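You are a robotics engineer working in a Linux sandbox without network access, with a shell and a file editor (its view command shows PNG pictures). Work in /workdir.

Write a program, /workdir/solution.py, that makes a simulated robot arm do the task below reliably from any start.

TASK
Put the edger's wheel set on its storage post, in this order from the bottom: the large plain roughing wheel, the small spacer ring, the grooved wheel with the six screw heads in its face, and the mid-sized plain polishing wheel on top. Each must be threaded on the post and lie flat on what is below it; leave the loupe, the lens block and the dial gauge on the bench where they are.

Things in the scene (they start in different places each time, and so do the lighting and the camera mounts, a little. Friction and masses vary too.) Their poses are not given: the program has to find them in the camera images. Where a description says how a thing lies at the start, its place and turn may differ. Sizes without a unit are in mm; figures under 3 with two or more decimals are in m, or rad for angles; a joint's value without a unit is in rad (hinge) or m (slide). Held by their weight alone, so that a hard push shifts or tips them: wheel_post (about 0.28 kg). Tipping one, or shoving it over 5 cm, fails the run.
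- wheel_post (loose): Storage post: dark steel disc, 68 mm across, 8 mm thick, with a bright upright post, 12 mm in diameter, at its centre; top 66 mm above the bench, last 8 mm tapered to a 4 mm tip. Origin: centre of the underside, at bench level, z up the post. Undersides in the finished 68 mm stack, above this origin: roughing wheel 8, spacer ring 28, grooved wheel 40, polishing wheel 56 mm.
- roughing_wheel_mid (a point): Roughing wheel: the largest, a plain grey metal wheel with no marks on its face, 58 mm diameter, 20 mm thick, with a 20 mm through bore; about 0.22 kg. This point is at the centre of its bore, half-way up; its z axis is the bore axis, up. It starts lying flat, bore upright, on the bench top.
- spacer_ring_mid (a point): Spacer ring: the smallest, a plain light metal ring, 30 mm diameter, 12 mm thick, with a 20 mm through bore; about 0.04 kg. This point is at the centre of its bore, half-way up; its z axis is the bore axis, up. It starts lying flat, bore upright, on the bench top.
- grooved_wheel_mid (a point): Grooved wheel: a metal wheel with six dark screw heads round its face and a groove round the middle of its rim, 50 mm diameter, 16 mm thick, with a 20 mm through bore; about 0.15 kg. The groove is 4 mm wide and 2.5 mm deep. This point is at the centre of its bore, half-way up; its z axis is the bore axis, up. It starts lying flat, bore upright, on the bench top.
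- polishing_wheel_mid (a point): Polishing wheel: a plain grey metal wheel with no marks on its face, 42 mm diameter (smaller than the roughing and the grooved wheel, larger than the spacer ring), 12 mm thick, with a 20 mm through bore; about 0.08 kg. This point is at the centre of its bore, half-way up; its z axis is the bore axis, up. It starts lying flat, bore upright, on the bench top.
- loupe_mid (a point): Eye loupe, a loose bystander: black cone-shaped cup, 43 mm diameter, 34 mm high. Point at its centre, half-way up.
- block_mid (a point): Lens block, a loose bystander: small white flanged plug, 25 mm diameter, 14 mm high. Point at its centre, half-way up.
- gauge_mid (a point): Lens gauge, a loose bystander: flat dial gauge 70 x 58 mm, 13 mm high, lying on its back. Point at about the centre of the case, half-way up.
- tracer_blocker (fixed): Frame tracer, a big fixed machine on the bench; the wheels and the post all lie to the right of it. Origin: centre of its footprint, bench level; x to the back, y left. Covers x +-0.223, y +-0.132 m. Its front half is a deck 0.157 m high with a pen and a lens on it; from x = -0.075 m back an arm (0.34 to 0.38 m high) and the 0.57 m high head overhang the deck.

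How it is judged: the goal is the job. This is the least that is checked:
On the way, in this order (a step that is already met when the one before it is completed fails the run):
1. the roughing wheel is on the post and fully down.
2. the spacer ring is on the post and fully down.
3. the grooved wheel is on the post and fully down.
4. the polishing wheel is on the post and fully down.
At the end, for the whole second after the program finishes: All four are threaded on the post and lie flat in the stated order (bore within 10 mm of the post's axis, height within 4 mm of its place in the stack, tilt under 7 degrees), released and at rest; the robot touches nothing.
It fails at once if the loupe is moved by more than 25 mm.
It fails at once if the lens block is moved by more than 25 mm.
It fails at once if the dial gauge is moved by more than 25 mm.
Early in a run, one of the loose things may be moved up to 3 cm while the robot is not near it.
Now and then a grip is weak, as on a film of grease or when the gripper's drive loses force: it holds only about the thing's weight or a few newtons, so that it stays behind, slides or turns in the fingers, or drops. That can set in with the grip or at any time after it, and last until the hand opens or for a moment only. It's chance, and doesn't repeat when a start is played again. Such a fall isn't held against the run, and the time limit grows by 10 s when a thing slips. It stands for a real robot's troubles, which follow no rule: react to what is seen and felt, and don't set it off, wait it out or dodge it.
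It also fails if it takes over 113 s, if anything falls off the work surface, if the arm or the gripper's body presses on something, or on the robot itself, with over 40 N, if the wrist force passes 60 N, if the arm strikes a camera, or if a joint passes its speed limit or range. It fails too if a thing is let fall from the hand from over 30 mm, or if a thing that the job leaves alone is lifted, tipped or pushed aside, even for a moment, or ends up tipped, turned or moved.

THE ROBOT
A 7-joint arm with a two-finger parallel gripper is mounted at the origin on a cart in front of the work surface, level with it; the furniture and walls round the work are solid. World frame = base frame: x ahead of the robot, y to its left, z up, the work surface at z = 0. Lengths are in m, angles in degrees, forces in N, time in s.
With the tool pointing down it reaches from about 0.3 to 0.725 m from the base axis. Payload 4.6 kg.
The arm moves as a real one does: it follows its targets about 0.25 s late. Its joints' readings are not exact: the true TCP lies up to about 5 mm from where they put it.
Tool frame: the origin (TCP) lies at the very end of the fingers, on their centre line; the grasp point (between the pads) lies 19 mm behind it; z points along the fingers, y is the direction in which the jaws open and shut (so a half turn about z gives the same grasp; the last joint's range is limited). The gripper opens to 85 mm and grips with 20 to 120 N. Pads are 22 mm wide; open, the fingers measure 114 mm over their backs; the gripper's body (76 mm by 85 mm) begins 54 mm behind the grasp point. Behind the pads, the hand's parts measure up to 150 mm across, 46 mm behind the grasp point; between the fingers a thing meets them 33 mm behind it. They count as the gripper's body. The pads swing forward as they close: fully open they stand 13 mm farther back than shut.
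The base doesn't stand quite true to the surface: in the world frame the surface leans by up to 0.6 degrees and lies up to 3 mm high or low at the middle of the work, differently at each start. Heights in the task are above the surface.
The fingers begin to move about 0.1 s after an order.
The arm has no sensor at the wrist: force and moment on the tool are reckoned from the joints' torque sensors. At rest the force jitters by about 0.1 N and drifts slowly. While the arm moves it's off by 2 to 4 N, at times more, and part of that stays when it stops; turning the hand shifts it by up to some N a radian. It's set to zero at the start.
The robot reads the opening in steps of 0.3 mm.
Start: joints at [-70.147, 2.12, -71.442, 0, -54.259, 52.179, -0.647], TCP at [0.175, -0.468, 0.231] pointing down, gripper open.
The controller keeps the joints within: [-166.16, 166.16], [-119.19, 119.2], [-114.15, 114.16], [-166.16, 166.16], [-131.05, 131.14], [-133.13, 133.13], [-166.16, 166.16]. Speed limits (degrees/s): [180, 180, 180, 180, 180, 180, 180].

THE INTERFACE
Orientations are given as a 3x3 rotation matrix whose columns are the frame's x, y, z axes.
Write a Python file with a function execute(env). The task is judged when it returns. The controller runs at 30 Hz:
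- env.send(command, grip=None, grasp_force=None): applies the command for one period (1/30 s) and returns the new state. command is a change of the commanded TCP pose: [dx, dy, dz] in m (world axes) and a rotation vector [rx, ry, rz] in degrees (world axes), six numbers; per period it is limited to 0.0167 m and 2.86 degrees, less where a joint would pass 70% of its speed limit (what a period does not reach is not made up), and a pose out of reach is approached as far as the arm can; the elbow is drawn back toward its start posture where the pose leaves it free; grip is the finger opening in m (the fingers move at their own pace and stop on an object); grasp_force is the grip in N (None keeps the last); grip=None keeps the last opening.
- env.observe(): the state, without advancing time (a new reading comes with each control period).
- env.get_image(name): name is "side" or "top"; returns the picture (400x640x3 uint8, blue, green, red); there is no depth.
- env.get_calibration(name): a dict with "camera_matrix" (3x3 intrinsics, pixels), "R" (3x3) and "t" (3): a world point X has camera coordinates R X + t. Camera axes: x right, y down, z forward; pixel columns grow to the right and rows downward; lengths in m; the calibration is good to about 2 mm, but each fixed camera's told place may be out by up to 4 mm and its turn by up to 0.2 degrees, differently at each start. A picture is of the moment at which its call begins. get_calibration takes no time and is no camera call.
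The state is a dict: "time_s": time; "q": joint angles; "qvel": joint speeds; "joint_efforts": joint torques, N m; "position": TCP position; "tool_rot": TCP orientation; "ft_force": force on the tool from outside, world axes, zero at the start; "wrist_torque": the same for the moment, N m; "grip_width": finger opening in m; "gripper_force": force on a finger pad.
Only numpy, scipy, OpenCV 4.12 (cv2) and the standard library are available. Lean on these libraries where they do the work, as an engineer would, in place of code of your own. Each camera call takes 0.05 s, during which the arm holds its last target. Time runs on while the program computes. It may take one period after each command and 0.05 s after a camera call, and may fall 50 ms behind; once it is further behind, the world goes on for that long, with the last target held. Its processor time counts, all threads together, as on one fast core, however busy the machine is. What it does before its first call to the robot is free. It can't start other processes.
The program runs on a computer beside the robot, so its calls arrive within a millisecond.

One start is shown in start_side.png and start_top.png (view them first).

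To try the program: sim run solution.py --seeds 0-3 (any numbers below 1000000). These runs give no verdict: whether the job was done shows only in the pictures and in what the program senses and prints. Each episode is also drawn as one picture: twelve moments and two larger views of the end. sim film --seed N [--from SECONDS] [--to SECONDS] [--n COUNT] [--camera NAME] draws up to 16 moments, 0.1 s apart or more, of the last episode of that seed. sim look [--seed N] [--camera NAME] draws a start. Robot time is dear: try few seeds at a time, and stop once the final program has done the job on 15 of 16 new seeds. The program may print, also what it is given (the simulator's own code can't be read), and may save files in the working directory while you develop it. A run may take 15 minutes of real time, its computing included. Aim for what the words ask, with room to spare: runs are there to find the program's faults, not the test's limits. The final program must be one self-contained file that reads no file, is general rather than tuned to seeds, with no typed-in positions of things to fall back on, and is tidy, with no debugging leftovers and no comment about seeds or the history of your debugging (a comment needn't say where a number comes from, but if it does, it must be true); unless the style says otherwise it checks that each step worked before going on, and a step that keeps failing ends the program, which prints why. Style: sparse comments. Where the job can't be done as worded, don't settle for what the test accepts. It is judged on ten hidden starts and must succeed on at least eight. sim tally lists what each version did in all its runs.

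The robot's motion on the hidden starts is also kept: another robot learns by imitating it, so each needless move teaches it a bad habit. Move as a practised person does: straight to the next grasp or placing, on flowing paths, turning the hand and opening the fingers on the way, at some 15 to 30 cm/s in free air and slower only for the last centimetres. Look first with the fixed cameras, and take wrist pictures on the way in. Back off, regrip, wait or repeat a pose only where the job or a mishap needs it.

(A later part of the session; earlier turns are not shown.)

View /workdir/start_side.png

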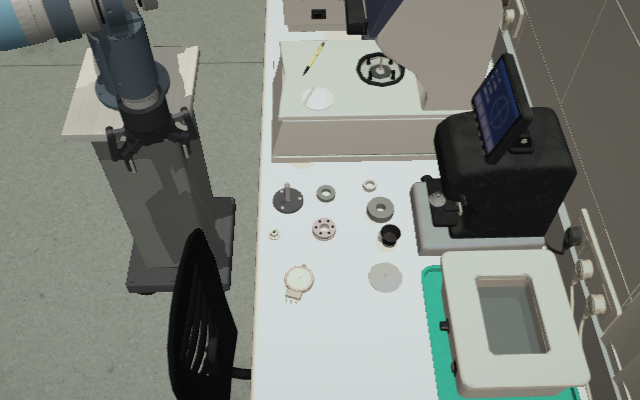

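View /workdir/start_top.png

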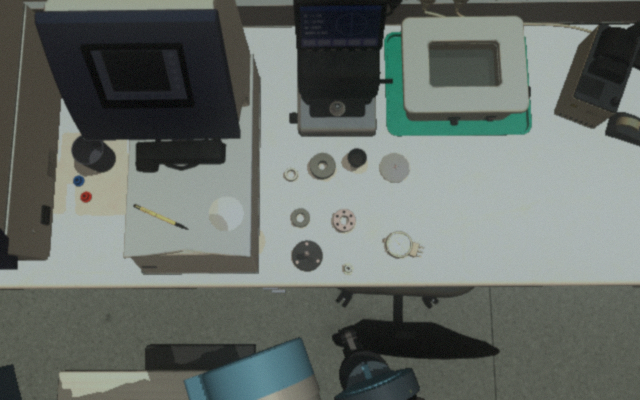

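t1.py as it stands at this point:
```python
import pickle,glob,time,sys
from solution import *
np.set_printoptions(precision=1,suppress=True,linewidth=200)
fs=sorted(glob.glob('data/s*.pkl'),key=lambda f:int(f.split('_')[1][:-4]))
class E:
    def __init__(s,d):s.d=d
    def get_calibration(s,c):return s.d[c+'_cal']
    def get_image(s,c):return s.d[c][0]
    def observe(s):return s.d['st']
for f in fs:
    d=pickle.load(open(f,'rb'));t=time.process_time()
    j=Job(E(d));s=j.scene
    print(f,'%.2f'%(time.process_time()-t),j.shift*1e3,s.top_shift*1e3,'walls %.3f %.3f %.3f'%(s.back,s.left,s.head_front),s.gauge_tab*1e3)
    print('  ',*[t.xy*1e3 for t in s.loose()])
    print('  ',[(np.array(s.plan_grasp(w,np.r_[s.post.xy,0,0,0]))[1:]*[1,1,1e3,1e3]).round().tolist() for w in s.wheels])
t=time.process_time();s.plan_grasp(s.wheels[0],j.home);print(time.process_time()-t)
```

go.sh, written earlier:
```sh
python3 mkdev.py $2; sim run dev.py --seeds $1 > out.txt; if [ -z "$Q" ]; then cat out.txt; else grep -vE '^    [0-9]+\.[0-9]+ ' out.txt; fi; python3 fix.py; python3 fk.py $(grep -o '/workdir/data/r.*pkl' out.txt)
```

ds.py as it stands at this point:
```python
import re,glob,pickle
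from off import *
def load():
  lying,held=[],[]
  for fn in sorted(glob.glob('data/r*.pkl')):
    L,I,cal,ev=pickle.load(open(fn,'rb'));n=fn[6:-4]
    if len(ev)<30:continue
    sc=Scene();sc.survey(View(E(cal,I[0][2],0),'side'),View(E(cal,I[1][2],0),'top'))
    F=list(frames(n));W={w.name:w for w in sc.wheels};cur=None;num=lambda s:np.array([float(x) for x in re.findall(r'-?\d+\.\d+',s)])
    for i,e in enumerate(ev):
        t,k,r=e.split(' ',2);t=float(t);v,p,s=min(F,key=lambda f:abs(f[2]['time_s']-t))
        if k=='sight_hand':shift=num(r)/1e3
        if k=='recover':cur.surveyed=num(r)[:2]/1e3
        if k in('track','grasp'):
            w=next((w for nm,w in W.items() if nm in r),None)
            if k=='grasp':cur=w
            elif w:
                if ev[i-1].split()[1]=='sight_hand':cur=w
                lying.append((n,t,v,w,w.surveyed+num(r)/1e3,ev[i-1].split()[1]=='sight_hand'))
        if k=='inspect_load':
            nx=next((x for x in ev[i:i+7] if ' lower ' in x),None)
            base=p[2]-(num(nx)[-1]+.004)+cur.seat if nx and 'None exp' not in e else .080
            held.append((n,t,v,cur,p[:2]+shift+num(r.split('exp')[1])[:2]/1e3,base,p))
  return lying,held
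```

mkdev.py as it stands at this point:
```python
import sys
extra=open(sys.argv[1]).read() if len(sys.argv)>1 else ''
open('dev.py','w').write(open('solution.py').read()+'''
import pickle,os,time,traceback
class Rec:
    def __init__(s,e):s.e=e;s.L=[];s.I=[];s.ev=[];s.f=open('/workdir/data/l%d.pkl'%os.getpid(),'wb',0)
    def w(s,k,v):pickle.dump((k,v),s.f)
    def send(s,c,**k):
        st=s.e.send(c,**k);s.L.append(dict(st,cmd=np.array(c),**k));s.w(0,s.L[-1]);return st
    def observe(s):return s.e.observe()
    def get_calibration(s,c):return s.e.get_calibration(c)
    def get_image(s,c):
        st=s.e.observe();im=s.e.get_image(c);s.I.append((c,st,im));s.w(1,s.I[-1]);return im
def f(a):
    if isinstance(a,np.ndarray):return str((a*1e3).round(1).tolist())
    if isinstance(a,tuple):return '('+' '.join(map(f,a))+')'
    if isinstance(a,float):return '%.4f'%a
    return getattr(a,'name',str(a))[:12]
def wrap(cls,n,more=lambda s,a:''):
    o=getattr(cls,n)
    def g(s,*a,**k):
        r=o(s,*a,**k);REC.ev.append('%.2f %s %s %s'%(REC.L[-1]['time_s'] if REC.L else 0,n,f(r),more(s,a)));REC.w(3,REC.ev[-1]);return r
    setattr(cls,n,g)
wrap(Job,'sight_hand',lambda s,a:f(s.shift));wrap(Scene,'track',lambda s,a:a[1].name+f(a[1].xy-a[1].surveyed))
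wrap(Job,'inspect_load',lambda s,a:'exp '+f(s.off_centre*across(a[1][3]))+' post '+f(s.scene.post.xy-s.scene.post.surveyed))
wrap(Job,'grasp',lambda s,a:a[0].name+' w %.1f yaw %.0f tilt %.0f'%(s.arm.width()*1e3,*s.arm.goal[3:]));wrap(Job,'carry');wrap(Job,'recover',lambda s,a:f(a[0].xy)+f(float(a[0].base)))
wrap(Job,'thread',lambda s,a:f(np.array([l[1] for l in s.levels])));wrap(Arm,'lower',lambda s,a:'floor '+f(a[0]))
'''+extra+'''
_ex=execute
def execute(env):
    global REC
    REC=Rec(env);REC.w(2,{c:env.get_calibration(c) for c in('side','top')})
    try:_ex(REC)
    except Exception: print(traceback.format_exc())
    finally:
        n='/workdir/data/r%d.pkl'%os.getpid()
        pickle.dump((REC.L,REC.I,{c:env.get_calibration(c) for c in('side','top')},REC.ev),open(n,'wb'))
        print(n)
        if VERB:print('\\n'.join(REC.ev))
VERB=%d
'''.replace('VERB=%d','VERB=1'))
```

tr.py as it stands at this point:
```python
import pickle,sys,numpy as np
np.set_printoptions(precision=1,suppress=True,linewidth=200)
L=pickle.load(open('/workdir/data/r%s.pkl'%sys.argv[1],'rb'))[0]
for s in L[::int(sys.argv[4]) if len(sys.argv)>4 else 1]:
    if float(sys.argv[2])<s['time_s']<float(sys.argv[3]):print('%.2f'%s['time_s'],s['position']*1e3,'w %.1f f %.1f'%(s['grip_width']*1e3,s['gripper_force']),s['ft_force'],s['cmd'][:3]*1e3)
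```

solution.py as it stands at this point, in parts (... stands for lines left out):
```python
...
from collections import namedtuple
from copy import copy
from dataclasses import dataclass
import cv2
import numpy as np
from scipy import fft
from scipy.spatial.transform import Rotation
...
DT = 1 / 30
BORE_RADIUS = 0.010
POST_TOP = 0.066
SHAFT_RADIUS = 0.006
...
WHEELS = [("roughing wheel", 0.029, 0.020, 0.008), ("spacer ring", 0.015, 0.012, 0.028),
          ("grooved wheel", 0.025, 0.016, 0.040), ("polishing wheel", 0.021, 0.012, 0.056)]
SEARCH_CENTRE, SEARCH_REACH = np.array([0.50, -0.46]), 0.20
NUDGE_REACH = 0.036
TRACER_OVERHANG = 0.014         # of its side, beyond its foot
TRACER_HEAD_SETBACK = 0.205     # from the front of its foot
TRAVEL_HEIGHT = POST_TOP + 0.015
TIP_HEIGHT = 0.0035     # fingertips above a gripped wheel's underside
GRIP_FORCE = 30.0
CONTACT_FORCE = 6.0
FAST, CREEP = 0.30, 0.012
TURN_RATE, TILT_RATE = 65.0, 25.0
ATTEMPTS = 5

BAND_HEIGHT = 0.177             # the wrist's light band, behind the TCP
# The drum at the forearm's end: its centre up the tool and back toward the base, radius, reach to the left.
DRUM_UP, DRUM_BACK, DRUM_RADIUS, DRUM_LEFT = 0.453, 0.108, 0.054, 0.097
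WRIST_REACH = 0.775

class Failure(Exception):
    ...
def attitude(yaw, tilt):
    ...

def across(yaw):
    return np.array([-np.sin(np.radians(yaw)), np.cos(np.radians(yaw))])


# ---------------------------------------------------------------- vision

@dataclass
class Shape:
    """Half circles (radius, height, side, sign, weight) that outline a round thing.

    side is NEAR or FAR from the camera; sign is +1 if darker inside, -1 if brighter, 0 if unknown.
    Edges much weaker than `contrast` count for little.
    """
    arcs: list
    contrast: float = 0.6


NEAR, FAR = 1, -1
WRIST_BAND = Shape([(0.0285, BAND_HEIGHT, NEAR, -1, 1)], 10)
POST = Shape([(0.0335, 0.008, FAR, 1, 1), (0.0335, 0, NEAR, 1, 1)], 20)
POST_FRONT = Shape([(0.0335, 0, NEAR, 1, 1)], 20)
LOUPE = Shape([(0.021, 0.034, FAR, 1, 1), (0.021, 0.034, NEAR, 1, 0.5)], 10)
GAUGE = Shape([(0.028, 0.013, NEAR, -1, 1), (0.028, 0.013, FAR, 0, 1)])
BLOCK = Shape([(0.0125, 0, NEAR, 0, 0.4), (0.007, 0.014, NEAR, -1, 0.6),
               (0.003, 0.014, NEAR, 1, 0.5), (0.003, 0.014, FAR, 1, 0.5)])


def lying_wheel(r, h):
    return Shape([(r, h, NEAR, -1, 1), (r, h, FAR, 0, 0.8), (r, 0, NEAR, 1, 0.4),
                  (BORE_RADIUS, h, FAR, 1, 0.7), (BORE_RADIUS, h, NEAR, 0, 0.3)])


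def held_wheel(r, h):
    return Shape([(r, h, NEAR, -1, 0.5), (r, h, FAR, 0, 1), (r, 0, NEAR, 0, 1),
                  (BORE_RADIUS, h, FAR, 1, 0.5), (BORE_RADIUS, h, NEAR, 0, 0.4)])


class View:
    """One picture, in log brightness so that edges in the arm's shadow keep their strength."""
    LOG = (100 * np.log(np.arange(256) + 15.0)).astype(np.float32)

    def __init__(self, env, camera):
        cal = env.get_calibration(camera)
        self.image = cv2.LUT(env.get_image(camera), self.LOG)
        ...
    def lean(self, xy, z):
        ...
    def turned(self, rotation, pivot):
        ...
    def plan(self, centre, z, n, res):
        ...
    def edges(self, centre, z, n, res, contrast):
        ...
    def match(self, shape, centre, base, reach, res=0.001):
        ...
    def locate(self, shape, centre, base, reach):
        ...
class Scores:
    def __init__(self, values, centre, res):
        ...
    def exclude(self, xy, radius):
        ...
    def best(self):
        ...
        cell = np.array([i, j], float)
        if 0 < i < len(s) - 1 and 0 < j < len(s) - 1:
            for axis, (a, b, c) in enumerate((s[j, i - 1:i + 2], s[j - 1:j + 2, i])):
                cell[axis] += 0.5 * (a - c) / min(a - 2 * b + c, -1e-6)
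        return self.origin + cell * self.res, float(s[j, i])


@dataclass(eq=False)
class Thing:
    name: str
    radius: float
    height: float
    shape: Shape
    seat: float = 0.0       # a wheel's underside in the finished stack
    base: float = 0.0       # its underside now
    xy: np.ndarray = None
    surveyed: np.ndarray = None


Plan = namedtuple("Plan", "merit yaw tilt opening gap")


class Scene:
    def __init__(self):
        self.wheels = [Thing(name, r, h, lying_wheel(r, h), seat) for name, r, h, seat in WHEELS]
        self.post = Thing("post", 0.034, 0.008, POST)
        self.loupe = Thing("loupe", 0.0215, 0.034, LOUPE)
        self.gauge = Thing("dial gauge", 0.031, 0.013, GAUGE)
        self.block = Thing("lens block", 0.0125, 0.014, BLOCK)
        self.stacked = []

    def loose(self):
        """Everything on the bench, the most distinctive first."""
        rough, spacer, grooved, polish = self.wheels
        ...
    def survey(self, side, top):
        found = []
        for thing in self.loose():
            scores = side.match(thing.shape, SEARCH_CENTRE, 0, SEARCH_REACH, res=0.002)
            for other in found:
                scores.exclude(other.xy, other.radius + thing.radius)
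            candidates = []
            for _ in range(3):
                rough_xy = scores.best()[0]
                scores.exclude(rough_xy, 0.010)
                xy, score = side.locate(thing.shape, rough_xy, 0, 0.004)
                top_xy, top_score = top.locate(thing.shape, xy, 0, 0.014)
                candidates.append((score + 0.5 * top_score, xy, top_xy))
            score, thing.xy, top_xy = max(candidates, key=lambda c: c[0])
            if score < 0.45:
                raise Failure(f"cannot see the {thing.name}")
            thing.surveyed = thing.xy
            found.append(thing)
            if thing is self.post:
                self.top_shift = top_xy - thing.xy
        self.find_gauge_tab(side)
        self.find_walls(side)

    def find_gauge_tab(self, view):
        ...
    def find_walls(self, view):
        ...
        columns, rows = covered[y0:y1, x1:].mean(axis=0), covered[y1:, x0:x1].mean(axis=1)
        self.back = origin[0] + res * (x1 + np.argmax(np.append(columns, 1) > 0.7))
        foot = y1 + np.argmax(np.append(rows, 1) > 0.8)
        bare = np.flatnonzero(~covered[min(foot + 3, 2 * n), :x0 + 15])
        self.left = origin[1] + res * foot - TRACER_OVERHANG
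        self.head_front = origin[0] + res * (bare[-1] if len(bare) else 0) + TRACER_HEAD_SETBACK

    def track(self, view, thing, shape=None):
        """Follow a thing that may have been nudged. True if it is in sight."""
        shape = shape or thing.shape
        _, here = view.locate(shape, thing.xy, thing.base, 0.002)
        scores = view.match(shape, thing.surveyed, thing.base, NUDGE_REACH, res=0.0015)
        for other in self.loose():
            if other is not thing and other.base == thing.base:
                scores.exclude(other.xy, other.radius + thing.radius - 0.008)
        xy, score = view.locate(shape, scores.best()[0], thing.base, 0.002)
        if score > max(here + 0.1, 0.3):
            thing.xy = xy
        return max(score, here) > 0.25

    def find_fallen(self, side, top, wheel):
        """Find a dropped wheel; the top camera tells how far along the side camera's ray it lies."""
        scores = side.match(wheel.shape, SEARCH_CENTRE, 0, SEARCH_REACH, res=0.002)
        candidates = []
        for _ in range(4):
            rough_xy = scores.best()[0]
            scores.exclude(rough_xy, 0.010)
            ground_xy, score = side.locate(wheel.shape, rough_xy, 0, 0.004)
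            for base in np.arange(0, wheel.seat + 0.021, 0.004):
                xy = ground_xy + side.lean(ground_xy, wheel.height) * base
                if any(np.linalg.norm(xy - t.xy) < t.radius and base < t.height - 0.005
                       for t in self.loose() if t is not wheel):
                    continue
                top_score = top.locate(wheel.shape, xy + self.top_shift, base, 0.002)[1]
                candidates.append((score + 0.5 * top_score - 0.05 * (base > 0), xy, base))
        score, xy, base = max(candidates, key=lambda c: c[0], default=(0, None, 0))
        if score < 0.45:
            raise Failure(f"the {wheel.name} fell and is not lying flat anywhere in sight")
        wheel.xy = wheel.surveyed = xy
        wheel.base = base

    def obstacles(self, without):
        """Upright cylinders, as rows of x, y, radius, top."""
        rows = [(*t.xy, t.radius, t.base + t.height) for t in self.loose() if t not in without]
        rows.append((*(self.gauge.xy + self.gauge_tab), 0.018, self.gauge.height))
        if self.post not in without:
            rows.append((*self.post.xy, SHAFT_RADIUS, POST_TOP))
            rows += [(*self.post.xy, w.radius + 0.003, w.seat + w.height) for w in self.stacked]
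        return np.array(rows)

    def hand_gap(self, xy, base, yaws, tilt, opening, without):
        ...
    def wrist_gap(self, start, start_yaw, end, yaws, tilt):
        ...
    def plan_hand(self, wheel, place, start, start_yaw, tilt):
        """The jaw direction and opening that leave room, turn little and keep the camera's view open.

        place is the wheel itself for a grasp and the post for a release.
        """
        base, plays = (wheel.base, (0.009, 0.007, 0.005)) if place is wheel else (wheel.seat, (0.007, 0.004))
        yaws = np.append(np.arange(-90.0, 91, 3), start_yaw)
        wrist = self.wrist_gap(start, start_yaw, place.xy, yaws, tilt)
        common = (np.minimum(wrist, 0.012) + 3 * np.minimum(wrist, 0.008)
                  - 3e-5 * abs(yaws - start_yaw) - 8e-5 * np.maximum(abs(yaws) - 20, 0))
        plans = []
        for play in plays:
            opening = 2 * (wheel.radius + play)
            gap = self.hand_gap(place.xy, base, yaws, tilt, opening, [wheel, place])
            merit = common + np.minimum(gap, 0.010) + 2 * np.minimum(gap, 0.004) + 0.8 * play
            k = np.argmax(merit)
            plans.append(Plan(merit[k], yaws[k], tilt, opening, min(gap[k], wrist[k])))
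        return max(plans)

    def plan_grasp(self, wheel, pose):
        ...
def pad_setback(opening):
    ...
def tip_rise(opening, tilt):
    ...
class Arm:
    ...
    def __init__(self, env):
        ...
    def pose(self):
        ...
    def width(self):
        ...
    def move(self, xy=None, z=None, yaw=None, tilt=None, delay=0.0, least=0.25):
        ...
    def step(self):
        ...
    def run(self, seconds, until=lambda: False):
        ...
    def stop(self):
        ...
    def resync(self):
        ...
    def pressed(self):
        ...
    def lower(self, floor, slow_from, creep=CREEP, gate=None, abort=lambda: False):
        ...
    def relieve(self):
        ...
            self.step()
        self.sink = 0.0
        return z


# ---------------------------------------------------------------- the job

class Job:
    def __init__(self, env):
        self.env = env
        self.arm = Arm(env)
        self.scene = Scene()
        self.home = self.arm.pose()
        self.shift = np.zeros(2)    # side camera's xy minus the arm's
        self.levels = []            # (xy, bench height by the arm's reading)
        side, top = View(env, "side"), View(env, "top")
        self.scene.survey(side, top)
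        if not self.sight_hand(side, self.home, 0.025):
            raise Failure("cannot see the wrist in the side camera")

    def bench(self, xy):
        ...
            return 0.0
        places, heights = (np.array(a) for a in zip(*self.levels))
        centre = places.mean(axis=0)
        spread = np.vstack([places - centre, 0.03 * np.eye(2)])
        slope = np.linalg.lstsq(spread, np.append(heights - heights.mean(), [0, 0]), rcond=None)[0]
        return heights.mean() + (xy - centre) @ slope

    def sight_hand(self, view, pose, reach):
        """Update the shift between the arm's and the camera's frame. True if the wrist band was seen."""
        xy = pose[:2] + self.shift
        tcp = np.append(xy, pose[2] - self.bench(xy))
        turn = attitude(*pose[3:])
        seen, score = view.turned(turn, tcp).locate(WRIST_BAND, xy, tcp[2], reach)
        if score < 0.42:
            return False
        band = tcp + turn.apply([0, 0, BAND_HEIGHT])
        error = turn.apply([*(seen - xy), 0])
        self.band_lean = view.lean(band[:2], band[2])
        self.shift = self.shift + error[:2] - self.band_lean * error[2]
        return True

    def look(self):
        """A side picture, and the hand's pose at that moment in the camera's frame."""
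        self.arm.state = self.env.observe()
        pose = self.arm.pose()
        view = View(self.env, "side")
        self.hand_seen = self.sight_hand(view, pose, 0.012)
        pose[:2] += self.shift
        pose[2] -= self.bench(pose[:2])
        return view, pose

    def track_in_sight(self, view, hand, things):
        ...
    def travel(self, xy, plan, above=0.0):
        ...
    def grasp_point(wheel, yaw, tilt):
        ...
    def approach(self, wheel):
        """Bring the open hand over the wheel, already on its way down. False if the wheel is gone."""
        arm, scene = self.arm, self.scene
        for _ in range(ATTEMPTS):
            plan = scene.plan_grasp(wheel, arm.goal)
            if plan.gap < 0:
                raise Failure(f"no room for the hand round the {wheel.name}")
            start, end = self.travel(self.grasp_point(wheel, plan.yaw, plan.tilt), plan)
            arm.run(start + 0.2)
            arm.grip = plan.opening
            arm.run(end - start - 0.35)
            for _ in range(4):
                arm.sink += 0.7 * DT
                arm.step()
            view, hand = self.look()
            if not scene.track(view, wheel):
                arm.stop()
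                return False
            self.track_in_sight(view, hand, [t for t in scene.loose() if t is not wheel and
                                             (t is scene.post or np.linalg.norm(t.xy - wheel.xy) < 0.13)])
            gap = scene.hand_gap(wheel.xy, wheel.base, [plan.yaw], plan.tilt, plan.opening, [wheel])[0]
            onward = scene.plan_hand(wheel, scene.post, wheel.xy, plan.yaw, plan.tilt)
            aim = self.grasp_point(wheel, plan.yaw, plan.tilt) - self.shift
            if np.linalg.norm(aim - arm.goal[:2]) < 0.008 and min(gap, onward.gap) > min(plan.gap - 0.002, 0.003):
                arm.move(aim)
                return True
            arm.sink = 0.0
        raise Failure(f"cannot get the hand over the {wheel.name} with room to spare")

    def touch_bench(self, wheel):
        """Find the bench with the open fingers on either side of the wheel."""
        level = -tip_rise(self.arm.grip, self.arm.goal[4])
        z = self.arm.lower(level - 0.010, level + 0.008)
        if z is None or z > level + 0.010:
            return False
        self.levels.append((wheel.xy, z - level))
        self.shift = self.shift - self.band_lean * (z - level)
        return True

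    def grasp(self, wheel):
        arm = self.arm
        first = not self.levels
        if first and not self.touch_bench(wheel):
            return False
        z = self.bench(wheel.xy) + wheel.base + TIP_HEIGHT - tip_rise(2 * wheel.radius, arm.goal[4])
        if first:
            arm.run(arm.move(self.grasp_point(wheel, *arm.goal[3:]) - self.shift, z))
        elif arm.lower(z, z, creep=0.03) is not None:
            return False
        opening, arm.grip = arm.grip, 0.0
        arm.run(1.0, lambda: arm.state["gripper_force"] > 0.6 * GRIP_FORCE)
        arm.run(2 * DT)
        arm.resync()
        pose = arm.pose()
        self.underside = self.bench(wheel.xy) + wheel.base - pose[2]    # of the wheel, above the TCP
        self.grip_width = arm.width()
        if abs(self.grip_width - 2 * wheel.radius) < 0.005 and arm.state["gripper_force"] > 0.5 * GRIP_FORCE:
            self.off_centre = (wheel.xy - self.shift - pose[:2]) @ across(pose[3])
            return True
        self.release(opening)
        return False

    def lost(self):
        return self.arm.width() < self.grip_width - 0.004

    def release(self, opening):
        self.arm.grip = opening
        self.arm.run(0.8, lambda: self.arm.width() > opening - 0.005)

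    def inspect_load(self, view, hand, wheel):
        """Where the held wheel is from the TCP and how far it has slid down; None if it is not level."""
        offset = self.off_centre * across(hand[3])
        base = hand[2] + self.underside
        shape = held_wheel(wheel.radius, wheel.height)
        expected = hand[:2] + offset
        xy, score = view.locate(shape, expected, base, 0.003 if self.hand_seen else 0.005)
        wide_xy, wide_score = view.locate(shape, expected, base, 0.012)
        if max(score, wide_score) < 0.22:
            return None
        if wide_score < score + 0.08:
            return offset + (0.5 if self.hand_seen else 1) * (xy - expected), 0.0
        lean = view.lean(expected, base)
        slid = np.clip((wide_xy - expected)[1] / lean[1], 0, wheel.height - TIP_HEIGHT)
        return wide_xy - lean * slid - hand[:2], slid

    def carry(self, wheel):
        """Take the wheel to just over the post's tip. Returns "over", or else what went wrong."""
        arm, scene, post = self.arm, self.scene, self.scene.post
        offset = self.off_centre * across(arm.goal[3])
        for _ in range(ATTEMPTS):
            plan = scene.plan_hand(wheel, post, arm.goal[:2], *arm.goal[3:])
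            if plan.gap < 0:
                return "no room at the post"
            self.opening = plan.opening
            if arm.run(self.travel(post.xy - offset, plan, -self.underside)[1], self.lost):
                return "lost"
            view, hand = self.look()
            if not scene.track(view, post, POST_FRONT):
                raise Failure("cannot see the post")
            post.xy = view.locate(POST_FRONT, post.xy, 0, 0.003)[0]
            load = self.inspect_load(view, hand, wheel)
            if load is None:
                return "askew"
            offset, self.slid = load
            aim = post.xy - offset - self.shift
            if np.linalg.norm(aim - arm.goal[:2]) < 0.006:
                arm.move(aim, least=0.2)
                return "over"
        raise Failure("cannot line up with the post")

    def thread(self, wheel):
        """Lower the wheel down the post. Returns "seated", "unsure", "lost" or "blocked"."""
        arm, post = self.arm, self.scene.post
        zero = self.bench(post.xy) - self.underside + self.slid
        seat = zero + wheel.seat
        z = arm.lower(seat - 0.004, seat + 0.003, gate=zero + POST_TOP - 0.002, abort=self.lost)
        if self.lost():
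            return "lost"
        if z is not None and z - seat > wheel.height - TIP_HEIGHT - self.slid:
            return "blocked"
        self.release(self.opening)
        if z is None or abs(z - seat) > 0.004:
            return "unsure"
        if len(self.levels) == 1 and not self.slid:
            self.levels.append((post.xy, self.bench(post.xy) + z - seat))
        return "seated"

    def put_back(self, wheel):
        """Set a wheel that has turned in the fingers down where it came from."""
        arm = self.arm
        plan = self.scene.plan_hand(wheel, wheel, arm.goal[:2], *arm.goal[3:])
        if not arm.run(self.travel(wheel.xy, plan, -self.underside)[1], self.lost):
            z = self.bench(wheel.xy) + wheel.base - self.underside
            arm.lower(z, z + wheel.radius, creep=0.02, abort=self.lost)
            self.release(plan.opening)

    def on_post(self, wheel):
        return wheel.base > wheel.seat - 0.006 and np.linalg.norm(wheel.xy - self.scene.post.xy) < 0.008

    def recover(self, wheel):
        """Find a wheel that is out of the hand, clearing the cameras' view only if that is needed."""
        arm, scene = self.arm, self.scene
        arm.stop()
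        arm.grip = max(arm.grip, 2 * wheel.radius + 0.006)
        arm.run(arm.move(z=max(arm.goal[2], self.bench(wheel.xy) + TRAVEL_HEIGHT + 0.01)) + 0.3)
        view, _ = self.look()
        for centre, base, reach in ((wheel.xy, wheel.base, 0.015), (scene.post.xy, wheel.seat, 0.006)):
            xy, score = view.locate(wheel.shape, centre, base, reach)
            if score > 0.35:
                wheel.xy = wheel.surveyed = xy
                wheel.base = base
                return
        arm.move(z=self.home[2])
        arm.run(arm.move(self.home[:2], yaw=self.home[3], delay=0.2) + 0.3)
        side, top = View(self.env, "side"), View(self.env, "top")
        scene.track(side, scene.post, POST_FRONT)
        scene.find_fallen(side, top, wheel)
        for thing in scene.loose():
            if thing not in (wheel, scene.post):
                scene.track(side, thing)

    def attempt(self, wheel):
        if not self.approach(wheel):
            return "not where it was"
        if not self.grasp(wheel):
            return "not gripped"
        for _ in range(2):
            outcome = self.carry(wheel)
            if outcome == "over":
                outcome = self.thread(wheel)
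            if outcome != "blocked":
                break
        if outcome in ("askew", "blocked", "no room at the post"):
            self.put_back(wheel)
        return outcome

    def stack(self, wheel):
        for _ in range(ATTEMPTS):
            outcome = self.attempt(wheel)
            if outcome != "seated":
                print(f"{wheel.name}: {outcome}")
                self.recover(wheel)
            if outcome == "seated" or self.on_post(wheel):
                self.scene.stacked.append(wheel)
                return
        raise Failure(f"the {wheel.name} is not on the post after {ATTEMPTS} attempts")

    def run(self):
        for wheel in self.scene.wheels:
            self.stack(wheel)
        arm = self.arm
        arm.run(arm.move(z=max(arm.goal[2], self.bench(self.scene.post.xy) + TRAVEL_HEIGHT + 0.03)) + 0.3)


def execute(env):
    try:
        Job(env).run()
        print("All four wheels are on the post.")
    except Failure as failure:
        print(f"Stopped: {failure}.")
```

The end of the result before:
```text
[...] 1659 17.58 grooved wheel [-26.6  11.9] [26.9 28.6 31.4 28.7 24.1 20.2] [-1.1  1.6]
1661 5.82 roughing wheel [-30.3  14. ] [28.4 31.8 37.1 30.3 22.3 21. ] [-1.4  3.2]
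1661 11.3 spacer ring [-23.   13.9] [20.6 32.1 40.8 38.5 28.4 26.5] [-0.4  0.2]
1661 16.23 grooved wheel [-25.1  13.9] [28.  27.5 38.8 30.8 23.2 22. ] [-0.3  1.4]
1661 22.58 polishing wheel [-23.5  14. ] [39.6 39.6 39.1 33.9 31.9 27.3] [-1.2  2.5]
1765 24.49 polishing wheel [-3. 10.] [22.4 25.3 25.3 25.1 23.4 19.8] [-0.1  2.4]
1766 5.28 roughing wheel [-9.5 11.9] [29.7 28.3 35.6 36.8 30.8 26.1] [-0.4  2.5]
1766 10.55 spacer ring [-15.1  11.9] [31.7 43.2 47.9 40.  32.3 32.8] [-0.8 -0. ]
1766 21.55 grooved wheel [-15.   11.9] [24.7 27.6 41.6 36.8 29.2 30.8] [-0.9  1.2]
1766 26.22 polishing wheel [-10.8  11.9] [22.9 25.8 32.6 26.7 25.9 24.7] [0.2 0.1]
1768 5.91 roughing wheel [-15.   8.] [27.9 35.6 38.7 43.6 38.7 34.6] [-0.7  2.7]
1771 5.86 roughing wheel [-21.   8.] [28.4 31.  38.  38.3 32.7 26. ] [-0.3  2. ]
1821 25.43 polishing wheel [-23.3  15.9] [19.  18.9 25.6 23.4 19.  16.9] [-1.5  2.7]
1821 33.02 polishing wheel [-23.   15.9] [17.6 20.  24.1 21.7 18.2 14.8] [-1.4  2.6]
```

```bash
cd /workdir; python3 - <<'E'
s=open('solution.py').read()
def rep(a,b):
    global s
    assert a in s,a
    s=s.replace(a,b)
def between(a,b,new):
    global s
    i=s.index(a);j=s.index(b,i);s=s[:i]+new+s[j:]
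between("def lying_wheel","class View",'''def lying_wheel(r, h):
    return Shape([(r, h, NEAR, -1, 0.7), (r, h, FAR, 0, 1), (r, 0, NEAR, 1, 0.8),
                  (BORE_RADIUS, h, FAR, 1, 0.5), (BORE_RADIUS, h, NEAR, 0, 0.4), (BORE_RADIUS, 0, FAR, 0, 0.3)], 0.3)


def held_wheel(r, h):
    return Shape([(r, h, NEAR, -1, 0.7), (r, h, FAR, 0, 0.6), (r, 0, NEAR, 0, 1),
                  (BORE_RADIUS, h, FAR, 1, 0.7), (BORE_RADIUS, h, NEAR, 0, 0.6)], 0.3)


''')
open('solution.py','w').write(s)
E
cat > ev2.py <<'E'
from ds import *
lying,held=load()
for c in(10,5,3):
    o=[]
    for fn in sorted(glob.glob('data/r*.pkl')):
        for v,p,s in frames(fn[6:-4]):
            S=v.turned(attitude(*p[3:]),p[:3]).match(Shape(WRIST_BAND.arcs,c),p[:2],p[2],.014);xy,a=S.best();S.exclude(xy,.004);o.append((a,S.best()[1]))
    o=np.array(o)*100;print('band',c,np.sort(o[:,0])[:8],np.sort(o[:,1])[-4:],np.sort(o[:,0]-o[:,1])[:4])
P=[];post={}
for fn in sorted(glob.glob('data/r*.pkl')):
    L,I,cal,ev=pickle.load(open(fn,'rb'));n=fn[6:-4]
    if len(ev)<30:continue
    sc=Scene();sc.survey(View(E(cal,I[0][2],0),'side'),View(E(cal,I[1][2],0),'top'));F=list(frames(n));k=0;pxy=None
    for i,e in enumerate(ev):
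        t,kind,r=e.split(' ',2);t=float(t);v,p,s=min(F,key=lambda f:abs(f[2]['time_s']-t))
        if kind=='inspect_load':
            pxy=sc.post.xy+np.array(eval(r.split('post')[1]))/1e3
            row=[]
            for c in(20,10):
                S=v.match(Shape(POST_FRONT.arcs,c),pxy,0,.036);a=v.locate(Shape(POST_FRONT.arcs,c),pxy,0,.002)[1];S.exclude(pxy,.003);row+=[a,S.best()[1]]
            P.append(row)
        if kind=='thread':k+=1;new=True
        if kind=='sight_hand' and 0<k<4 and 'inspect' not in ev[i+2]:
            w,nx=sc.wheels[k-1],sc.wheels[k];q,a=v.locate(w.shape,pxy,w.seat,.006);b=v.locate(nx.shape,pxy,nx.seat,.006)[1]
            print(n,t,'%-15s'%w.name,(q-pxy)*1e3,'present %.2f absent %.2f'%(a,b),'hand',(p[:2]-pxy)*1e3,'%.0f'%p[4])
P=np.array(P)*100;print('post',np.sort(P[:,0])[:4],np.sort(P[:,0]-P[:,1])[:4],np.sort(P[:,2])[:4],np.sort(P[:,2]-P[:,3])[:4])
E
python3 ev2.py
```

```text
band 10 [32.9 36.6 36.9 39.  43.1 43.5 43.7 44.2] [43.7 45.7 45.9 46.2] [13.8 15.1 17.1 18.5]
band 5 [45.6 48.1 49.9 52.  54.5 59.8 60.8 61.2] [53.7 54.3 54.9 55.2] [17.6 20.3 22.5 23.4]
band 3 [49.8 51.1 53.9 54.7 56.1 62.3 63.7 64.3] [56.7 57.1 57.6 58.1] [19.  19.8 20.7 21.3]
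1261 9.19 roughing wheel  [1.5 0.9] present 0.36 absent 0.07 hand [  97.2 -127.8] -0
1261 11.34 roughing wheel  [0.6 0.5] present 0.30 absent 0.09 hand [ 118.4 -158.6] -0
1261 11.89 roughing wheel  [0.6 0.5] present 0.30 absent 0.10 hand [ 118.3 -158.5] -0
1261 17.39 spacer ring     [ 2.3 -0.5] present 0.29 absent 0.11 hand [146.1 -75.8] -0
1261 22.36 grooved wheel   [ 0.7 -0.5] present 0.09 absent 0.07 hand [ 37.9 -37.9] -0
1659 9.2 roughing wheel  [ 1.2 -2.5] present 0.51 absent 0.22 hand [-91.9  63.6] -0
1659 15.23 spacer ring     [ 1.5 -3.1] present 0.29 absent 0.11 hand [ 94.6 124.1] 12
1659 20.1 grooved wheel   [-0.5 -1. ] present 0.18 absent 0.13 hand [46.1 35.4] 4
1661 8.63 roughing wheel  [0.1 0.4] present 0.33 absent 0.15 hand [-56.7 -15.9] 14
1661 9.18 roughing wheel  [0.  0.6] present 0.43 absent 0.18 hand [-91.8 -10.6] 14
1661 14.05 spacer ring     [2. 6.] present 0.20 absent 0.11 hand [-37.  -67.8] 14
1661 18.85 grooved wheel   [0.1 1.3] present 0.44 absent 0.12 hand [ 0.3 -0.6] 14
1661 19.97 grooved wheel   [0.1 1.3] present 0.44 absent 0.12 hand [-173.6  -58. ] 14
1765 8.4 roughing wheel  [-4. -6.] present 0.13 absent 0.10 hand [-18.2 -63.7] -0
1765 13.4 spacer ring     [ 1.5 -1. ] present 0.31 absent 0.10 hand [-0.2  5.9] -0
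1765 14.15 spacer ring     [1.5 0.5] present 0.49 absent 0.15 hand [-81.4 -31. ] 0
1765 14.77 spacer ring     [1.5 0.4] present 0.57 absent 0.12 hand [-113.7  -44.9] -0
1765 17.68 spacer ring     [1.5 0.4] present 0.57 absent 0.12 hand [-142.4  -48.4] -0
1765 22.38 grooved wheel   [ 1.  -0.5] present 0.23 absent 0.10 hand [33.7 45.6] 10
1766 8.37 roughing wheel  [-0.3 -1.9] present 0.52 absent 0.21 hand [-70.1 -16.7] 12
1766 13.6 spacer ring     [ 0.2 -0.7] present 0.58 absent 0.12 hand [-161.3   -0.4] 12
1766 15.75 spacer ring     [ 0.2 -0.7] present 0.59 absent 0.12 hand [-200.     0.3] 12
1766 16.3 spacer ring     [ 0.2 -0.7] present 0.59 absent 0.12 hand [-201.1    0.9] 12
1766 18.45 spacer ring     [ 0.2 -0.7] present 0.59 absent 0.12 hand [-201.6    0.7] 12
1766 19.0 spacer ring     [ 0.2 -0.7] present 0.59 absent 0.12 hand [-202.6    1.2] 12
1766 24.1 grooved wheel   [ 0.7 -1.1] present 0.26 absent 0.03 hand [-25.5 -43.5] 12
1768 9.16 roughing wheel  [ 0.2 -1.2] present 0.56 absent 0.21 hand [-99.7  84.3] 2
1768 9.74 roughing wheel  [ 0.2 -1.2] present 0.56 absent 0.21 hand [-120.8  102.5] -0
1768 14.84 spacer ring     [ 1.2 -1.8] present 0.46 absent 0.15 hand [2.5 1.7] -0
1768 15.53 spacer ring     [ 1.1 -1.2] present 0.55 absent 0.14 hand [-67.2 -11.8] -0
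1768 20.26 grooved wheel   [ 1.2 -0.8] present 0.40 absent 0.09 hand [-45.3  39.9] -0
1771 8.78 roughing wheel  [-0.1 -1.1] present 0.49 absent 0.14 hand [-25.3  44.1] 3
1771 13.78 spacer ring     [ 0.3 -1.1] present 0.58 absent 0.13 hand [-66.9 104.2] -0
1771 18.94 grooved wheel   [ 0.1 -1.8] present 0.42 absent 0.10 hand [-114.   67.] -0
1821 8.4 roughing wheel  [ 1.8 -1.8] present 0.31 absent 0.14 hand [ 68.6 -53.5] -0
1821 10.55 roughing wheel  [ 2.1 -1.7] present 0.33 absent 0.14 hand [ 99.4 -76. ] -0
1821 11.1 roughing wheel  [ 2.1 -1.7] present 0.33 absent 0.16 hand [ 99.3 -76. ] -0
1821 16.13 spacer ring     [1.  0.6] present 0.60 absent 0.11 hand [134.2 -28.3] -0
1821 21.67 grooved wheel   [1.2 0.1] present 0.46 absent 0.09 hand [192.5  48.4] 14
1821 22.68 grooved wheel   [1.1 0.2] present 0.47 absent 0.09 hand [242.1  62.9] 16
1821 29.72 grooved wheel   [1.1 0.2] present 0.46 absent 0.09 hand [246.5  63.8] 16
1821 30.27 grooved wheel   [1.1 0.1] present 0.48 absent 0.10 hand [246.1  63.5] 16
1821 37.3 grooved wheel   [1.1 0.1] present 0.48 absent 0.10 hand [245.3  65. ] 16
1821 37.85 grooved wheel   [1.1 0.1] present 0.48 absent 0.10 hand [244.9  64.9] 16
1821 40.7 grooved wheel   [ 1.3 -0.7] present 0.26 absent 0.12 hand [77.5 17.7] 16
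1821 44.48 grooved wheel   [1.2 0.2] present 0.37 absent 0.10 hand [101.7   9.8] 1
1832 8.8 roughing wheel  [ 1.3 -2.3] present 0.36 absent 0.16 hand [-71.4  -0.3] -0
1832 13.73 spacer ring     [ 2.1 -1.8] present 0.43 absent 0.11 hand [-18.5  87. ] -0
1832 18.73 grooved wheel   [ 1.2 -2. ] present 0.30 absent 0.12 hand [55.2 63.9] 4
post [48.8 49.4 49.4 50.6] [21.7 22.4 22.7 23. ] [71.1 71.6 72.5 72.8] [29.6 30.5 30.6 30.9]
```

```bash
cd /workdir; python3 - <<'E'
s=open('solution.py').read()
def rep(a,b):
    global s
    assert a in s,a
    s=s.replace(a,b)
def between(a,b,new):
    global s
    i=s.index(a);j=s.index(b,i);s=s[:i]+new+s[j:]
rep("NEAR, -1, 1)], 10)","NEAR, -1, 1)], 5)");rep("POST_FRONT = Shape([(0.0335, 0, NEAR, 1, 1)], 20)","POST_FRONT = Shape([(0.0335, 0, NEAR, 1, 1)], 12)")
rep("if score < 0.42:","if score < 0.45:");rep("self.sight_hand(view, pose, 0.012)","self.sight_hand(view, pose, 0.005 if self.levels else 0.008)")
rep("ATTEMPTS = 5","ATTEMPTS = 6")
rep("        found = []\n        for thing in self.loose():","        found, shifts = [], []\n        for thing in self.loose():")
rep('''            if thing is self.post:
                self.top_shift = top_xy - thing.xy
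''','''            shifts.append(top_xy - thing.xy)
        self.top_shift = np.median(shifts, axis=0)
''')
rep("        self.stacked = []\n","""        self.stacked = []
        self.top_shift = None   # top camera's xy minus the side camera's
        self.gauge_tab = None   # from the dial's centre to the middle of its probe block
        self.left = self.back = self.head_front = None
""")
between("    def track(","    def obstacles(",'''    def track(self, view, thing):
        """Follow a thing that may have been nudged. True if it is in sight."""
        shape = POST_FRONT if thing is self.post else thing.shape
        near_xy, near_score = view.locate(shape, thing.xy, thing.base, 0.002)
        scores = view.match(shape, thing.surveyed, thing.base, NUDGE_REACH, res=0.0015)
        for other in self.loose():
            if other is not thing and other.base == thing.base:
                scores.exclude(other.xy, other.radius + thing.radius - 0.008)
        xy, score = view.locate(shape, scores.best()[0], thing.base, 0.002)
        if score > max(near_score + 0.05, 0.5 if thing is self.post else 0.28):
            thing.xy = xy
            return True
        if thing is self.post and near_score > 0.5:
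            thing.xy = near_xy
        return near_score > (0.35 if thing is self.post else 0.22)

    def find_fallen(self, side, top, wheel):
        """Find a dropped wheel; the top camera tells how far along the side camera's ray it lies."""
        scores = side.match(wheel.shape, SEARCH_CENTRE, 0, SEARCH_REACH, res=0.002)
        x, y, radius, height = self.obstacles([wheel]).T
        guesses = [(self.post.xy, wheel.seat, 0.006)]
        for _ in range(5):
            ground = scores.best()[0]
            scores.exclude(ground, 0.010)
            for base in np.arange(0, max(wheel.seat, 0.020) + 0.001, 0.004):
                xy = ground + side.lean(ground, wheel.height) * base
                apart = np.hypot(x - xy[0], y - xy[1])
                inside = (apart < radius + 0.5 * wheel.radius) & (base < height - 0.005)
                supported = base == 0 or np.any((apart < radius + wheel.radius) & (base < height + 0.005))
                if supported and not inside.any():
                    guesses.append((xy, base, 0.003))
        candidates = []
        for guess, base, reach in guesses:
            xy, score = side.locate(wheel.shape, guess, base, reach)
            score += 0.5 * top.locate(wheel.shape, xy + self.top_shift, base, 0.002)[1]
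            candidates.append((score - 0.04 * (base > 0), xy, base))
        score, xy, base = max(candidates, key=lambda c: c[0])
        if score < 0.36:
            raise Failure(f"the {wheel.name} fell and is not lying flat anywhere in sight")
        wheel.xy = wheel.surveyed = xy
        wheel.base = base

''')
rep("- 8e-5 * np.maximum(abs(yaws) - 20, 0))","- 8e-5 * np.maximum(abs(yaws) - 20, 0))")
rep('''arm's reading)
''','''arm's reading)
        self.band_lean = None       # the line of sight to the wrist band when last seen
        self.hand_seen = False
''')
rep("level - 0.010, level + 0.008","level - 0.012, level + 0.005")
rep("z > level + 0.010","z > level + 0.008")
rep("if plan.gap < 0:","if plan.gap < -0.002:")
between("    def grasp(self","def execute",'''    def grasp(self, wheel):
        """Go down and close on the wheel. Returns the load, or None if it is not properly held."""
        arm = self.arm
        first = not self.levels
        if first and not self.touch_bench(wheel):
            return None
        z = self.bench(wheel.xy) + wheel.base + TIP_HEIGHT - tip_rise(2 * wheel.radius, arm.goal[4])
        if first:
            arm.run(arm.move(self.grasp_point(wheel, *arm.goal[3:]) - self.shift, z))
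        elif arm.lower(z, z, creep=0.03) is not None:
            return None
        opening, arm.grip = arm.grip, 2 * wheel.radius - 0.014
        arm.run(1.0, lambda: arm.state["gripper_force"] > 0.6 * GRIP_FORCE)
        arm.run(2 * DT)
        arm.resync()
        if abs(arm.width() - 2 * wheel.radius) > 0.005 or arm.state["gripper_force"] < 0.5 * GRIP_FORCE:
            self.release(opening)
            return None
        pose = arm.pose()
        return Load(wheel, arm.width(), self.bench(wheel.xy) + wheel.base - pose[2],
                    (wheel.xy - self.shift - pose[:2]) @ across(pose[3]))

    def lost(self, load):
        return self.arm.width() < load.width - 0.004

    def release(self, opening):
        self.arm.grip = opening
        self.arm.run(0.8, lambda: self.arm.width() > opening - 0.005)

    def inspect_load(self, view, hand, load):
        """The held wheel's xy from the TCP, and how far it has slid down the pads."""
        wheel = load.wheel
        offset = load.off_centre * across(hand[3])
        base = hand[2] + load.underside
        shape = held_wheel(wheel.radius, wheel.height)
        expected = hand[:2] + offset
        xy, score = view.locate(shape, expected, base, 0.003 if self.hand_seen else 0.005)
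        wide_xy, wide_score = view.locate(shape, expected, base, 0.012)
        if wide_score > max(score + 0.08, 0.28):
            lean = view.lean(expected, base)
            slid = np.clip((wide_xy - expected)[1] / lean[1], 0, wheel.height - TIP_HEIGHT)
            return wide_xy - lean * slid - hand[:2], slid
        trust = 0 if score < 0.25 else 0.5 if self.hand_seen else 0.8
        return offset + trust * (xy - expected), 0.0

    def carry(self, load):
        """Take the wheel to just over the post's tip. Returns "over", or else what went wrong."""
        arm, scene, post = self.arm, self.scene, self.scene.post
        offset = load.off_centre * across(arm.goal[3])
        for _ in range(ATTEMPTS):
            plan = scene.plan_hand(load.wheel, post, arm.goal[:2], *arm.goal[3:])
            if plan.gap < -0.002:
                return "no room at the post"
            load.opening = plan.opening
            if arm.run(self.travel(post.xy - offset, plan, load.slid - load.underside)[1], lambda: self.lost(load)):
                return "dropped"
            view, hand = self.look()
            if not scene.track(view, post):
                arm.run(0.3)
                continue
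            offset, load.slid = self.inspect_load(view, hand, load)
            aim = post.xy - offset - self.shift
            if np.linalg.norm(aim - arm.goal[:2]) < 0.005 and load.slid < 0.004 + arm.goal[2] + load.underside - (
                    self.bench(post.xy) + TRAVEL_HEIGHT):
                arm.move(aim, least=0.2)
                return "over"
        return "not lined up with the post"

    def thread(self, load):
        """Lower the wheel down the post. Returns "seated" if it was felt to land at the right height."""
        arm, post, wheel = self.arm, self.scene.post, load.wheel
        zero = self.bench(post.xy) - load.underside + load.slid
        seat = zero + wheel.seat
        z = arm.lower(seat - 0.004, seat + 0.003, gate=zero + POST_TOP - 0.002, abort=lambda: self.lost(load))
        if self.lost(load):
            return "dropped"
        if z is not None and z - seat > max(wheel.height - TIP_HEIGHT - load.slid - 0.001, 0.004):
            return "blocked"
        self.release(load.opening)
        if z is None or abs(z - seat) > 0.004:
            return "not felt to land"
        if len(self.levels) == 1 and not load.slid:
            self.levels.append((post.xy, self.bench(post.xy) + z - seat))
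        return "seated"

    def put_back(self, load):
        """Set the wheel down where it came from, for a fresh grasp."""
        arm, wheel = self.arm, load.wheel
        plan = self.scene.plan_hand(wheel, wheel, arm.goal[:2], *arm.goal[3:])
        if not arm.run(self.travel(wheel.xy, plan, load.slid - load.underside)[1], lambda: self.lost(load)):
            z = self.bench(wheel.xy) + wheel.base - load.underside
            arm.lower(z, z + wheel.radius, creep=0.018, abort=lambda: self.lost(load))
            self.release(plan.opening)

    def recover(self, wheel, glance):
        """Find a wheel that is out of the hand: by a glance under the hand, else with the arm drawn back."""
        arm, scene = self.arm, self.scene
        here = arm.pose()[:2] + self.shift
        arm.stop()
        arm.grip = max(arm.grip, 2 * wheel.radius + 0.008)
        rise = arm.move(z=max(arm.goal[2], self.bench(here) + TRAVEL_HEIGHT + 0.01))
        for centre, base, reach in ((scene.post.xy, wheel.seat, 0.006), (wheel.xy, wheel.base, 0.015)):
            if glance and np.linalg.norm(centre - here) < 0.03:
                arm.run(rise + 0.2)
                xy, score = self.look()[0].locate(wheel.shape, centre, base, reach)
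                if score > 0.29:
                    wheel.xy = wheel.surveyed = xy
                    wheel.base = base
                    return
                rise = 0.0
        arm.move(z=self.home[2], delay=0.5 * rise)
        arm.run(arm.move(self.home[:2], delay=rise) + 0.2)
        side, top = View(self.env, "side"), View(self.env, "top")
        scene.track(side, scene.post)
        scene.find_fallen(side, top, wheel)
        for thing in scene.loose():
            if thing not in (wheel, scene.post):
                scene.track(side, thing)

    def attempt(self, wheel):
        if not self.approach(wheel):
            return "not where it was"
        load = self.grasp(wheel)
        if load is None:
            return "not gripped"
        for _ in range(2):
            outcome = self.carry(load)
            if outcome == "over":
                outcome = self.thread(load)
            if outcome != "blocked":
                break
        if outcome in ("blocked", "no room at the post", "not lined up with the post"):
            self.put_back(load)
        return outcome

    def stack(self, wheel):
        previous = None
        for _ in range(ATTEMPTS):
            outcome = self.attempt(wheel)
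            if outcome == "seated":
                return
            print(f"The {wheel.name}: {outcome}; looking for it.")
            self.recover(wheel, glance=outcome != "not where it was" and not outcome == previous == "not gripped")
            if wheel.base == wheel.seat and np.linalg.norm(wheel.xy - self.scene.post.xy) < 0.008:
                return
            previous = outcome
        raise Failure(f"the {wheel.name} is not on the post after {ATTEMPTS} attempts")

    def run(self):
        arm, scene = self.arm, self.scene
        for wheel in scene.wheels:
            self.stack(wheel)
            scene.stacked.append(wheel)
        arm.run(arm.move(z=max(arm.goal[2], self.bench(scene.post.xy) + TRAVEL_HEIGHT + 0.01)) + 0.2)


''')
rep('''            if np.linalg.norm(aim - arm.goal[:2]) < 0.005 and load.slid < 0.004 + arm.goal[2] + load.underside - (
                    self.bench(post.xy) + TRAVEL_HEIGHT):
''','''            headroom = arm.goal[2] + load.underside - load.slid - self.bench(post.xy) - POST_TOP
            if np.linalg.norm(aim - arm.goal[:2]) < 0.005 and headroom > 0.010:
''')
rep('''class Job:
''','''@dataclass
class Load:
    wheel: Thing
    width: float            # finger opening on it
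    underside: float        # its underside, above the TCP
    off_centre: float       # its axis from the TCP, across the pads
    slid: float = 0.0       # how far it has since slid down
    opening: float = 0.0    # finger opening for its release


class Job:
''')
open('solution.py','w').write(s)
s=open('mkdev.py').read()
rep("s.off_centre*","a[2].off_centre*")
rep("wrap(Job,'grasp',lambda s,a:a[0].name+' w %.1f yaw","wrap(Job,'grasp',lambda s,a:a[0].name+' F %.0f'%s.arm.state['gripper_force']+' w %.1f yaw")
open('mkdev.py','w').write(s)
E
cat > ev3.py <<'E'
from ds import *
for n in('1821','1765'):
    L,I,cal,ev=pickle.load(open('data/r%s.pkl'%n,'rb'))
    sc=Scene();sc.survey(View(E(cal,I[0][2],0),'side'),View(E(cal,I[1][2],0),'top'))
    k=[i for i,x in enumerate(I) if x[0]=='top'][1];sc.stacked=sc.wheels[:3 if n=='1821' else 2];w=sc.wheels[len(sc.stacked)]
    a,b=View(E(cal,I[k-1][2],0),'side'),View(E(cal,I[k][2],0),'top')
    import time;t=time.process_time();sc.find_fallen(a,b,w);print(w.xy*1e3,w.base,time.process_time()-t)
    w=sc.stacked.pop();sc.find_fallen(a,b,w);print(w.name,(w.xy-sc.post.xy)*1e3,w.base)
E
python3 ev3.py; python3 t1.py | grep -v '^   \[\['
cat > sum.sh <<'E'
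grep -E "^seed.*ran|stopped|grasp|recover|False|not felt|dropped|blocked|inspect.*\] 0\.0*[1-9]" out.txt | cut -c1-120
E
Q=1 bash go.sh 9-12; bash sum.sh
```

```text
[ 497.4 -371.7] 0.0 0.06841561100000004
grooved wheel [1.2 0.5] 0.04
[ 393.  -466.4] 0.0 0.045800940000000345
spacer ring [1.5 1.1] 0.028
data/s0_874.pkl 0.23 [-0.7  2.4] [ 5.4 -3.6] walls 0.662 -0.270 0.555 [-20.  -34.6]
   [ 494.6 -486.9] [ 497.6 -333.8] [ 604.3 -337.2] [ 569.4 -418. ] [ 623.1 -489.5] [ 376.4 -383.5] [ 414.5 -555.6] [ 422.8 -469.9]
data/s0_875.pkl 0.20 [ 2.5 -0.5] [-5.4  8.2] walls 0.664 -0.278 0.559 [-20.  -34.6]
   [ 382.  -345.8] [ 548.4 -354.9] [ 561.7 -441.5] [ 448.4 -415.8] [ 620.  -500.4] [ 502.2 -507.6] [ 466.9 -590.3] [ 390.8 -463.9]
data/s2_927.pkl 0.26 [1.5 3. ] [ 0.1 -3.4] walls 0.666 -0.268 0.557 [-22.9 -32.8]
   [ 609.2 -323.4] [ 469.7 -443.3] [ 553.9 -420.8] [ 401.1 -390.1] [ 632.3 -461.4] [ 512.9 -347.7] [ 466.8 -569.7] [ 403.6 -458.8]
data/s2_929.pkl 0.25 [ 2.8 -0.9] [-3.1  2.2] walls 0.664 -0.280 0.559 [-10.4 -38.6]
   [ 506.4 -415. ] [ 421.8 -333.2] [ 393.  -466.4] [ 565.  -350.6] [ 607.8 -455.7] [ 480.3 -518. ] [ 484.3 -604.3] [ 400.3 -558. ]
data/s2_930.pkl 0.25 [-3.2  2.5] [-0.1 -0.7] walls 0.662 -0.272 0.553 [-34.6 -20. ]
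   [ 552.5 -435.6] [ 554.4 -344.6] [ 443.  -455.5] [ 476.5 -376.5] [ 627.9 -474. ] [ 418.6 -325.8] [ 483.5 -531.4] [ 349.2 -459.8]
data/s2_931.pkl 0.23 [-1.8 -1.5] [-3.3  0.7] walls 0.662 -0.274 0.553 [-32.8 -22.9]
   [ 588.9 -341.7] [ 425.5 -465.9] [ 386.4 -344.1] [ 543.  -416.6] [ 604.8 -457.2] [ 479.2 -367.1] [ 493.5 -552.2] [ 367.2 -439.9]
data/s4_962.pkl 0.27 [3.2 4.3] [-3.6 -5.1] walls 0.668 -0.270 0.561 [-25.7 -30.6]
   [ 524.2 -469.1] [ 565.9 -341.5] [ 437.9 -326.1] [ 382.7 -379.5] [ 625.4 -465.2] [ 488.1 -394.1] [ 451.6 -542.7] [ 395.9 -458.2]
data/s6_965.pkl 0.26 [-2.2  2.1] [ 3.1 -1.2] walls 0.662 -0.270 0.553 [-37.6 -13.7]
   [ 374.3 -390.8] [ 456.1 -339.9] [ 543.1 -424.3] [ 595.6 -333.8] [ 609.  -453.9] [ 470.8 -465.7] [ 441.9 -553.1] [ 362.1 -465.8]
0.02721873499999994
seed 9: ran (23.86 s, 0.06 s of it while the program computed)
  peaks (forces smoothed over 0.04 s; joint_speed as a share of its limit): {'wrist_N': 24.21, 'joint_speed': 0.31}
  printed:
    All four wheels are on the post.
    /workdir/data/r2049.pkl
seed 10: ran (28.15 s, 0.12 s of it while the program computed)
  peaks (forces smoothed over 0.04 s; joint_speed as a share of its limit): {'wrist_N': 26.77, 'joint_speed': 0.27}
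  printed:
    The spacer ring: not felt to land; looking for it.
    The grooved wheel: not felt to land; looking for it.
    All four wheels are on the post.
    /workdir/data/r2053.pkl
seed 11: ran (27.16 s, 0.12 s of it while the program computed)
  peaks (forces smoothed over 0.04 s; joint_speed as a share of its limit): {'wrist_N': 24.81, 'joint_speed': 0.34}
  printed:
    All four wheels are on the post.
    /workdir/data/r2052.pkl
seed 12: ran (24.27 s, 0.14 s of it while the program computed)
  peaks (forces smoothed over 0.04 s; joint_speed as a share of its limit): {'wrist_N': 25.01, 'joint_speed': 0.4}
  printed:
    All four wheels are on the post.
    /workdir/data/r2055.pkl
seed 9 drawn, picture: /workdir/pics/film_27_9.png
seed 10 drawn, picture: /workdir/pics/film_27_10.png
seed 11 drawn, picture: /workdir/pics/film_27_11.png
seed 12 drawn, picture: /workdir/pics/film_27_12.png
4 run
/workdir/data/r2049.pkl min wrist gap 14.8 mm at 5.1 s, fk err 0.000, vmax 0.33
/workdir/data/r2053.pkl min wrist gap 26.3 mm at 24.9 s, fk err 0.000, vmax 0.35
/workdir/data/r2052.pkl min wrist gap 80.6 mm at 8.6 s, fk err 0.000, vmax 0.35
/workdir/data/r2055.pkl min wrist gap 16.2 mm at 20.4 s, fk err 0.000, vmax 0.34
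seed 9: ran (23.86 s, 0.06 s of it while the program computed)
    4.71 grasp Load(wheel=T roughing wheel F 32 w 57.5 yaw 21 tilt 2
    9.91 grasp Load(wheel=T spacer ring F 29 w 27.8 yaw 21 tilt -0
    14.71 grasp Load(wheel=T grooved wheel F 27 w 48.7 yaw 21 tilt -0
    19.54 grasp Load(wheel=T polishing wheel F 27 w 40.7 yaw 21 tilt -0
seed 10: ran (28.15 s, 0.12 s of it while the program computed)
    The spacer ring: not felt to land; looking for it.
    The grooved wheel: not felt to land; looking for it.
    3.80 grasp Load(wheel=T roughing wheel F 33 w 56.9 yaw 21 tilt 0
    9.07 grasp Load(wheel=T spacer ring F 28 w 28.2 yaw 21 tilt -0
    12.18 thread not felt to  [-2.0, -2.5]
    12.88 recover None [503.4, -326.2]0.0280
    15.15 grasp Load(wheel=T grooved wheel F 29 w 48.0 yaw -27 tilt -0
    18.20 thread not felt to  [-2.0, -2.5]
    20.92 recover None [501.7, -322.7]0.0400
    24.07 grasp Load(wheel=T polishing wheel F 28 w 39.8 yaw -15 tilt 4
seed 11: ran (27.16 s, 0.12 s of it while the program computed)
    1.59 sight_hand False [-0.1, 3.0]
    4.31 grasp Load(wheel=T roughing wheel F 33 w 56.0 yaw 20 tilt 20
    10.93 grasp Load(wheel=T spacer ring F 28 w 27.5 yaw -36 tilt 20
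    17.01 grasp Load(wheel=T grooved wheel F 27 w 48.7 yaw -21 tilt 20
    22.54 grasp Load(wheel=T polishing wheel F 28 w 39.8 yaw -21 tilt 20
seed 12: ran (24.27 s, 0.14 s of it while the program computed)
    3.95 grasp Load(wheel=T roughing wheel F 33 w 56.6 yaw 20 tilt -0
    9.12 grasp Load(wheel=T spacer ring F 30 w 27.5 yaw 20 tilt -0
    14.65 grasp Load(wheel=T grooved wheel F 27 w 48.7 yaw -30 tilt 14
    19.88 grasp Load(wheel=T polishing wheel F 27 w 40.4 yaw -21 tilt 2
```

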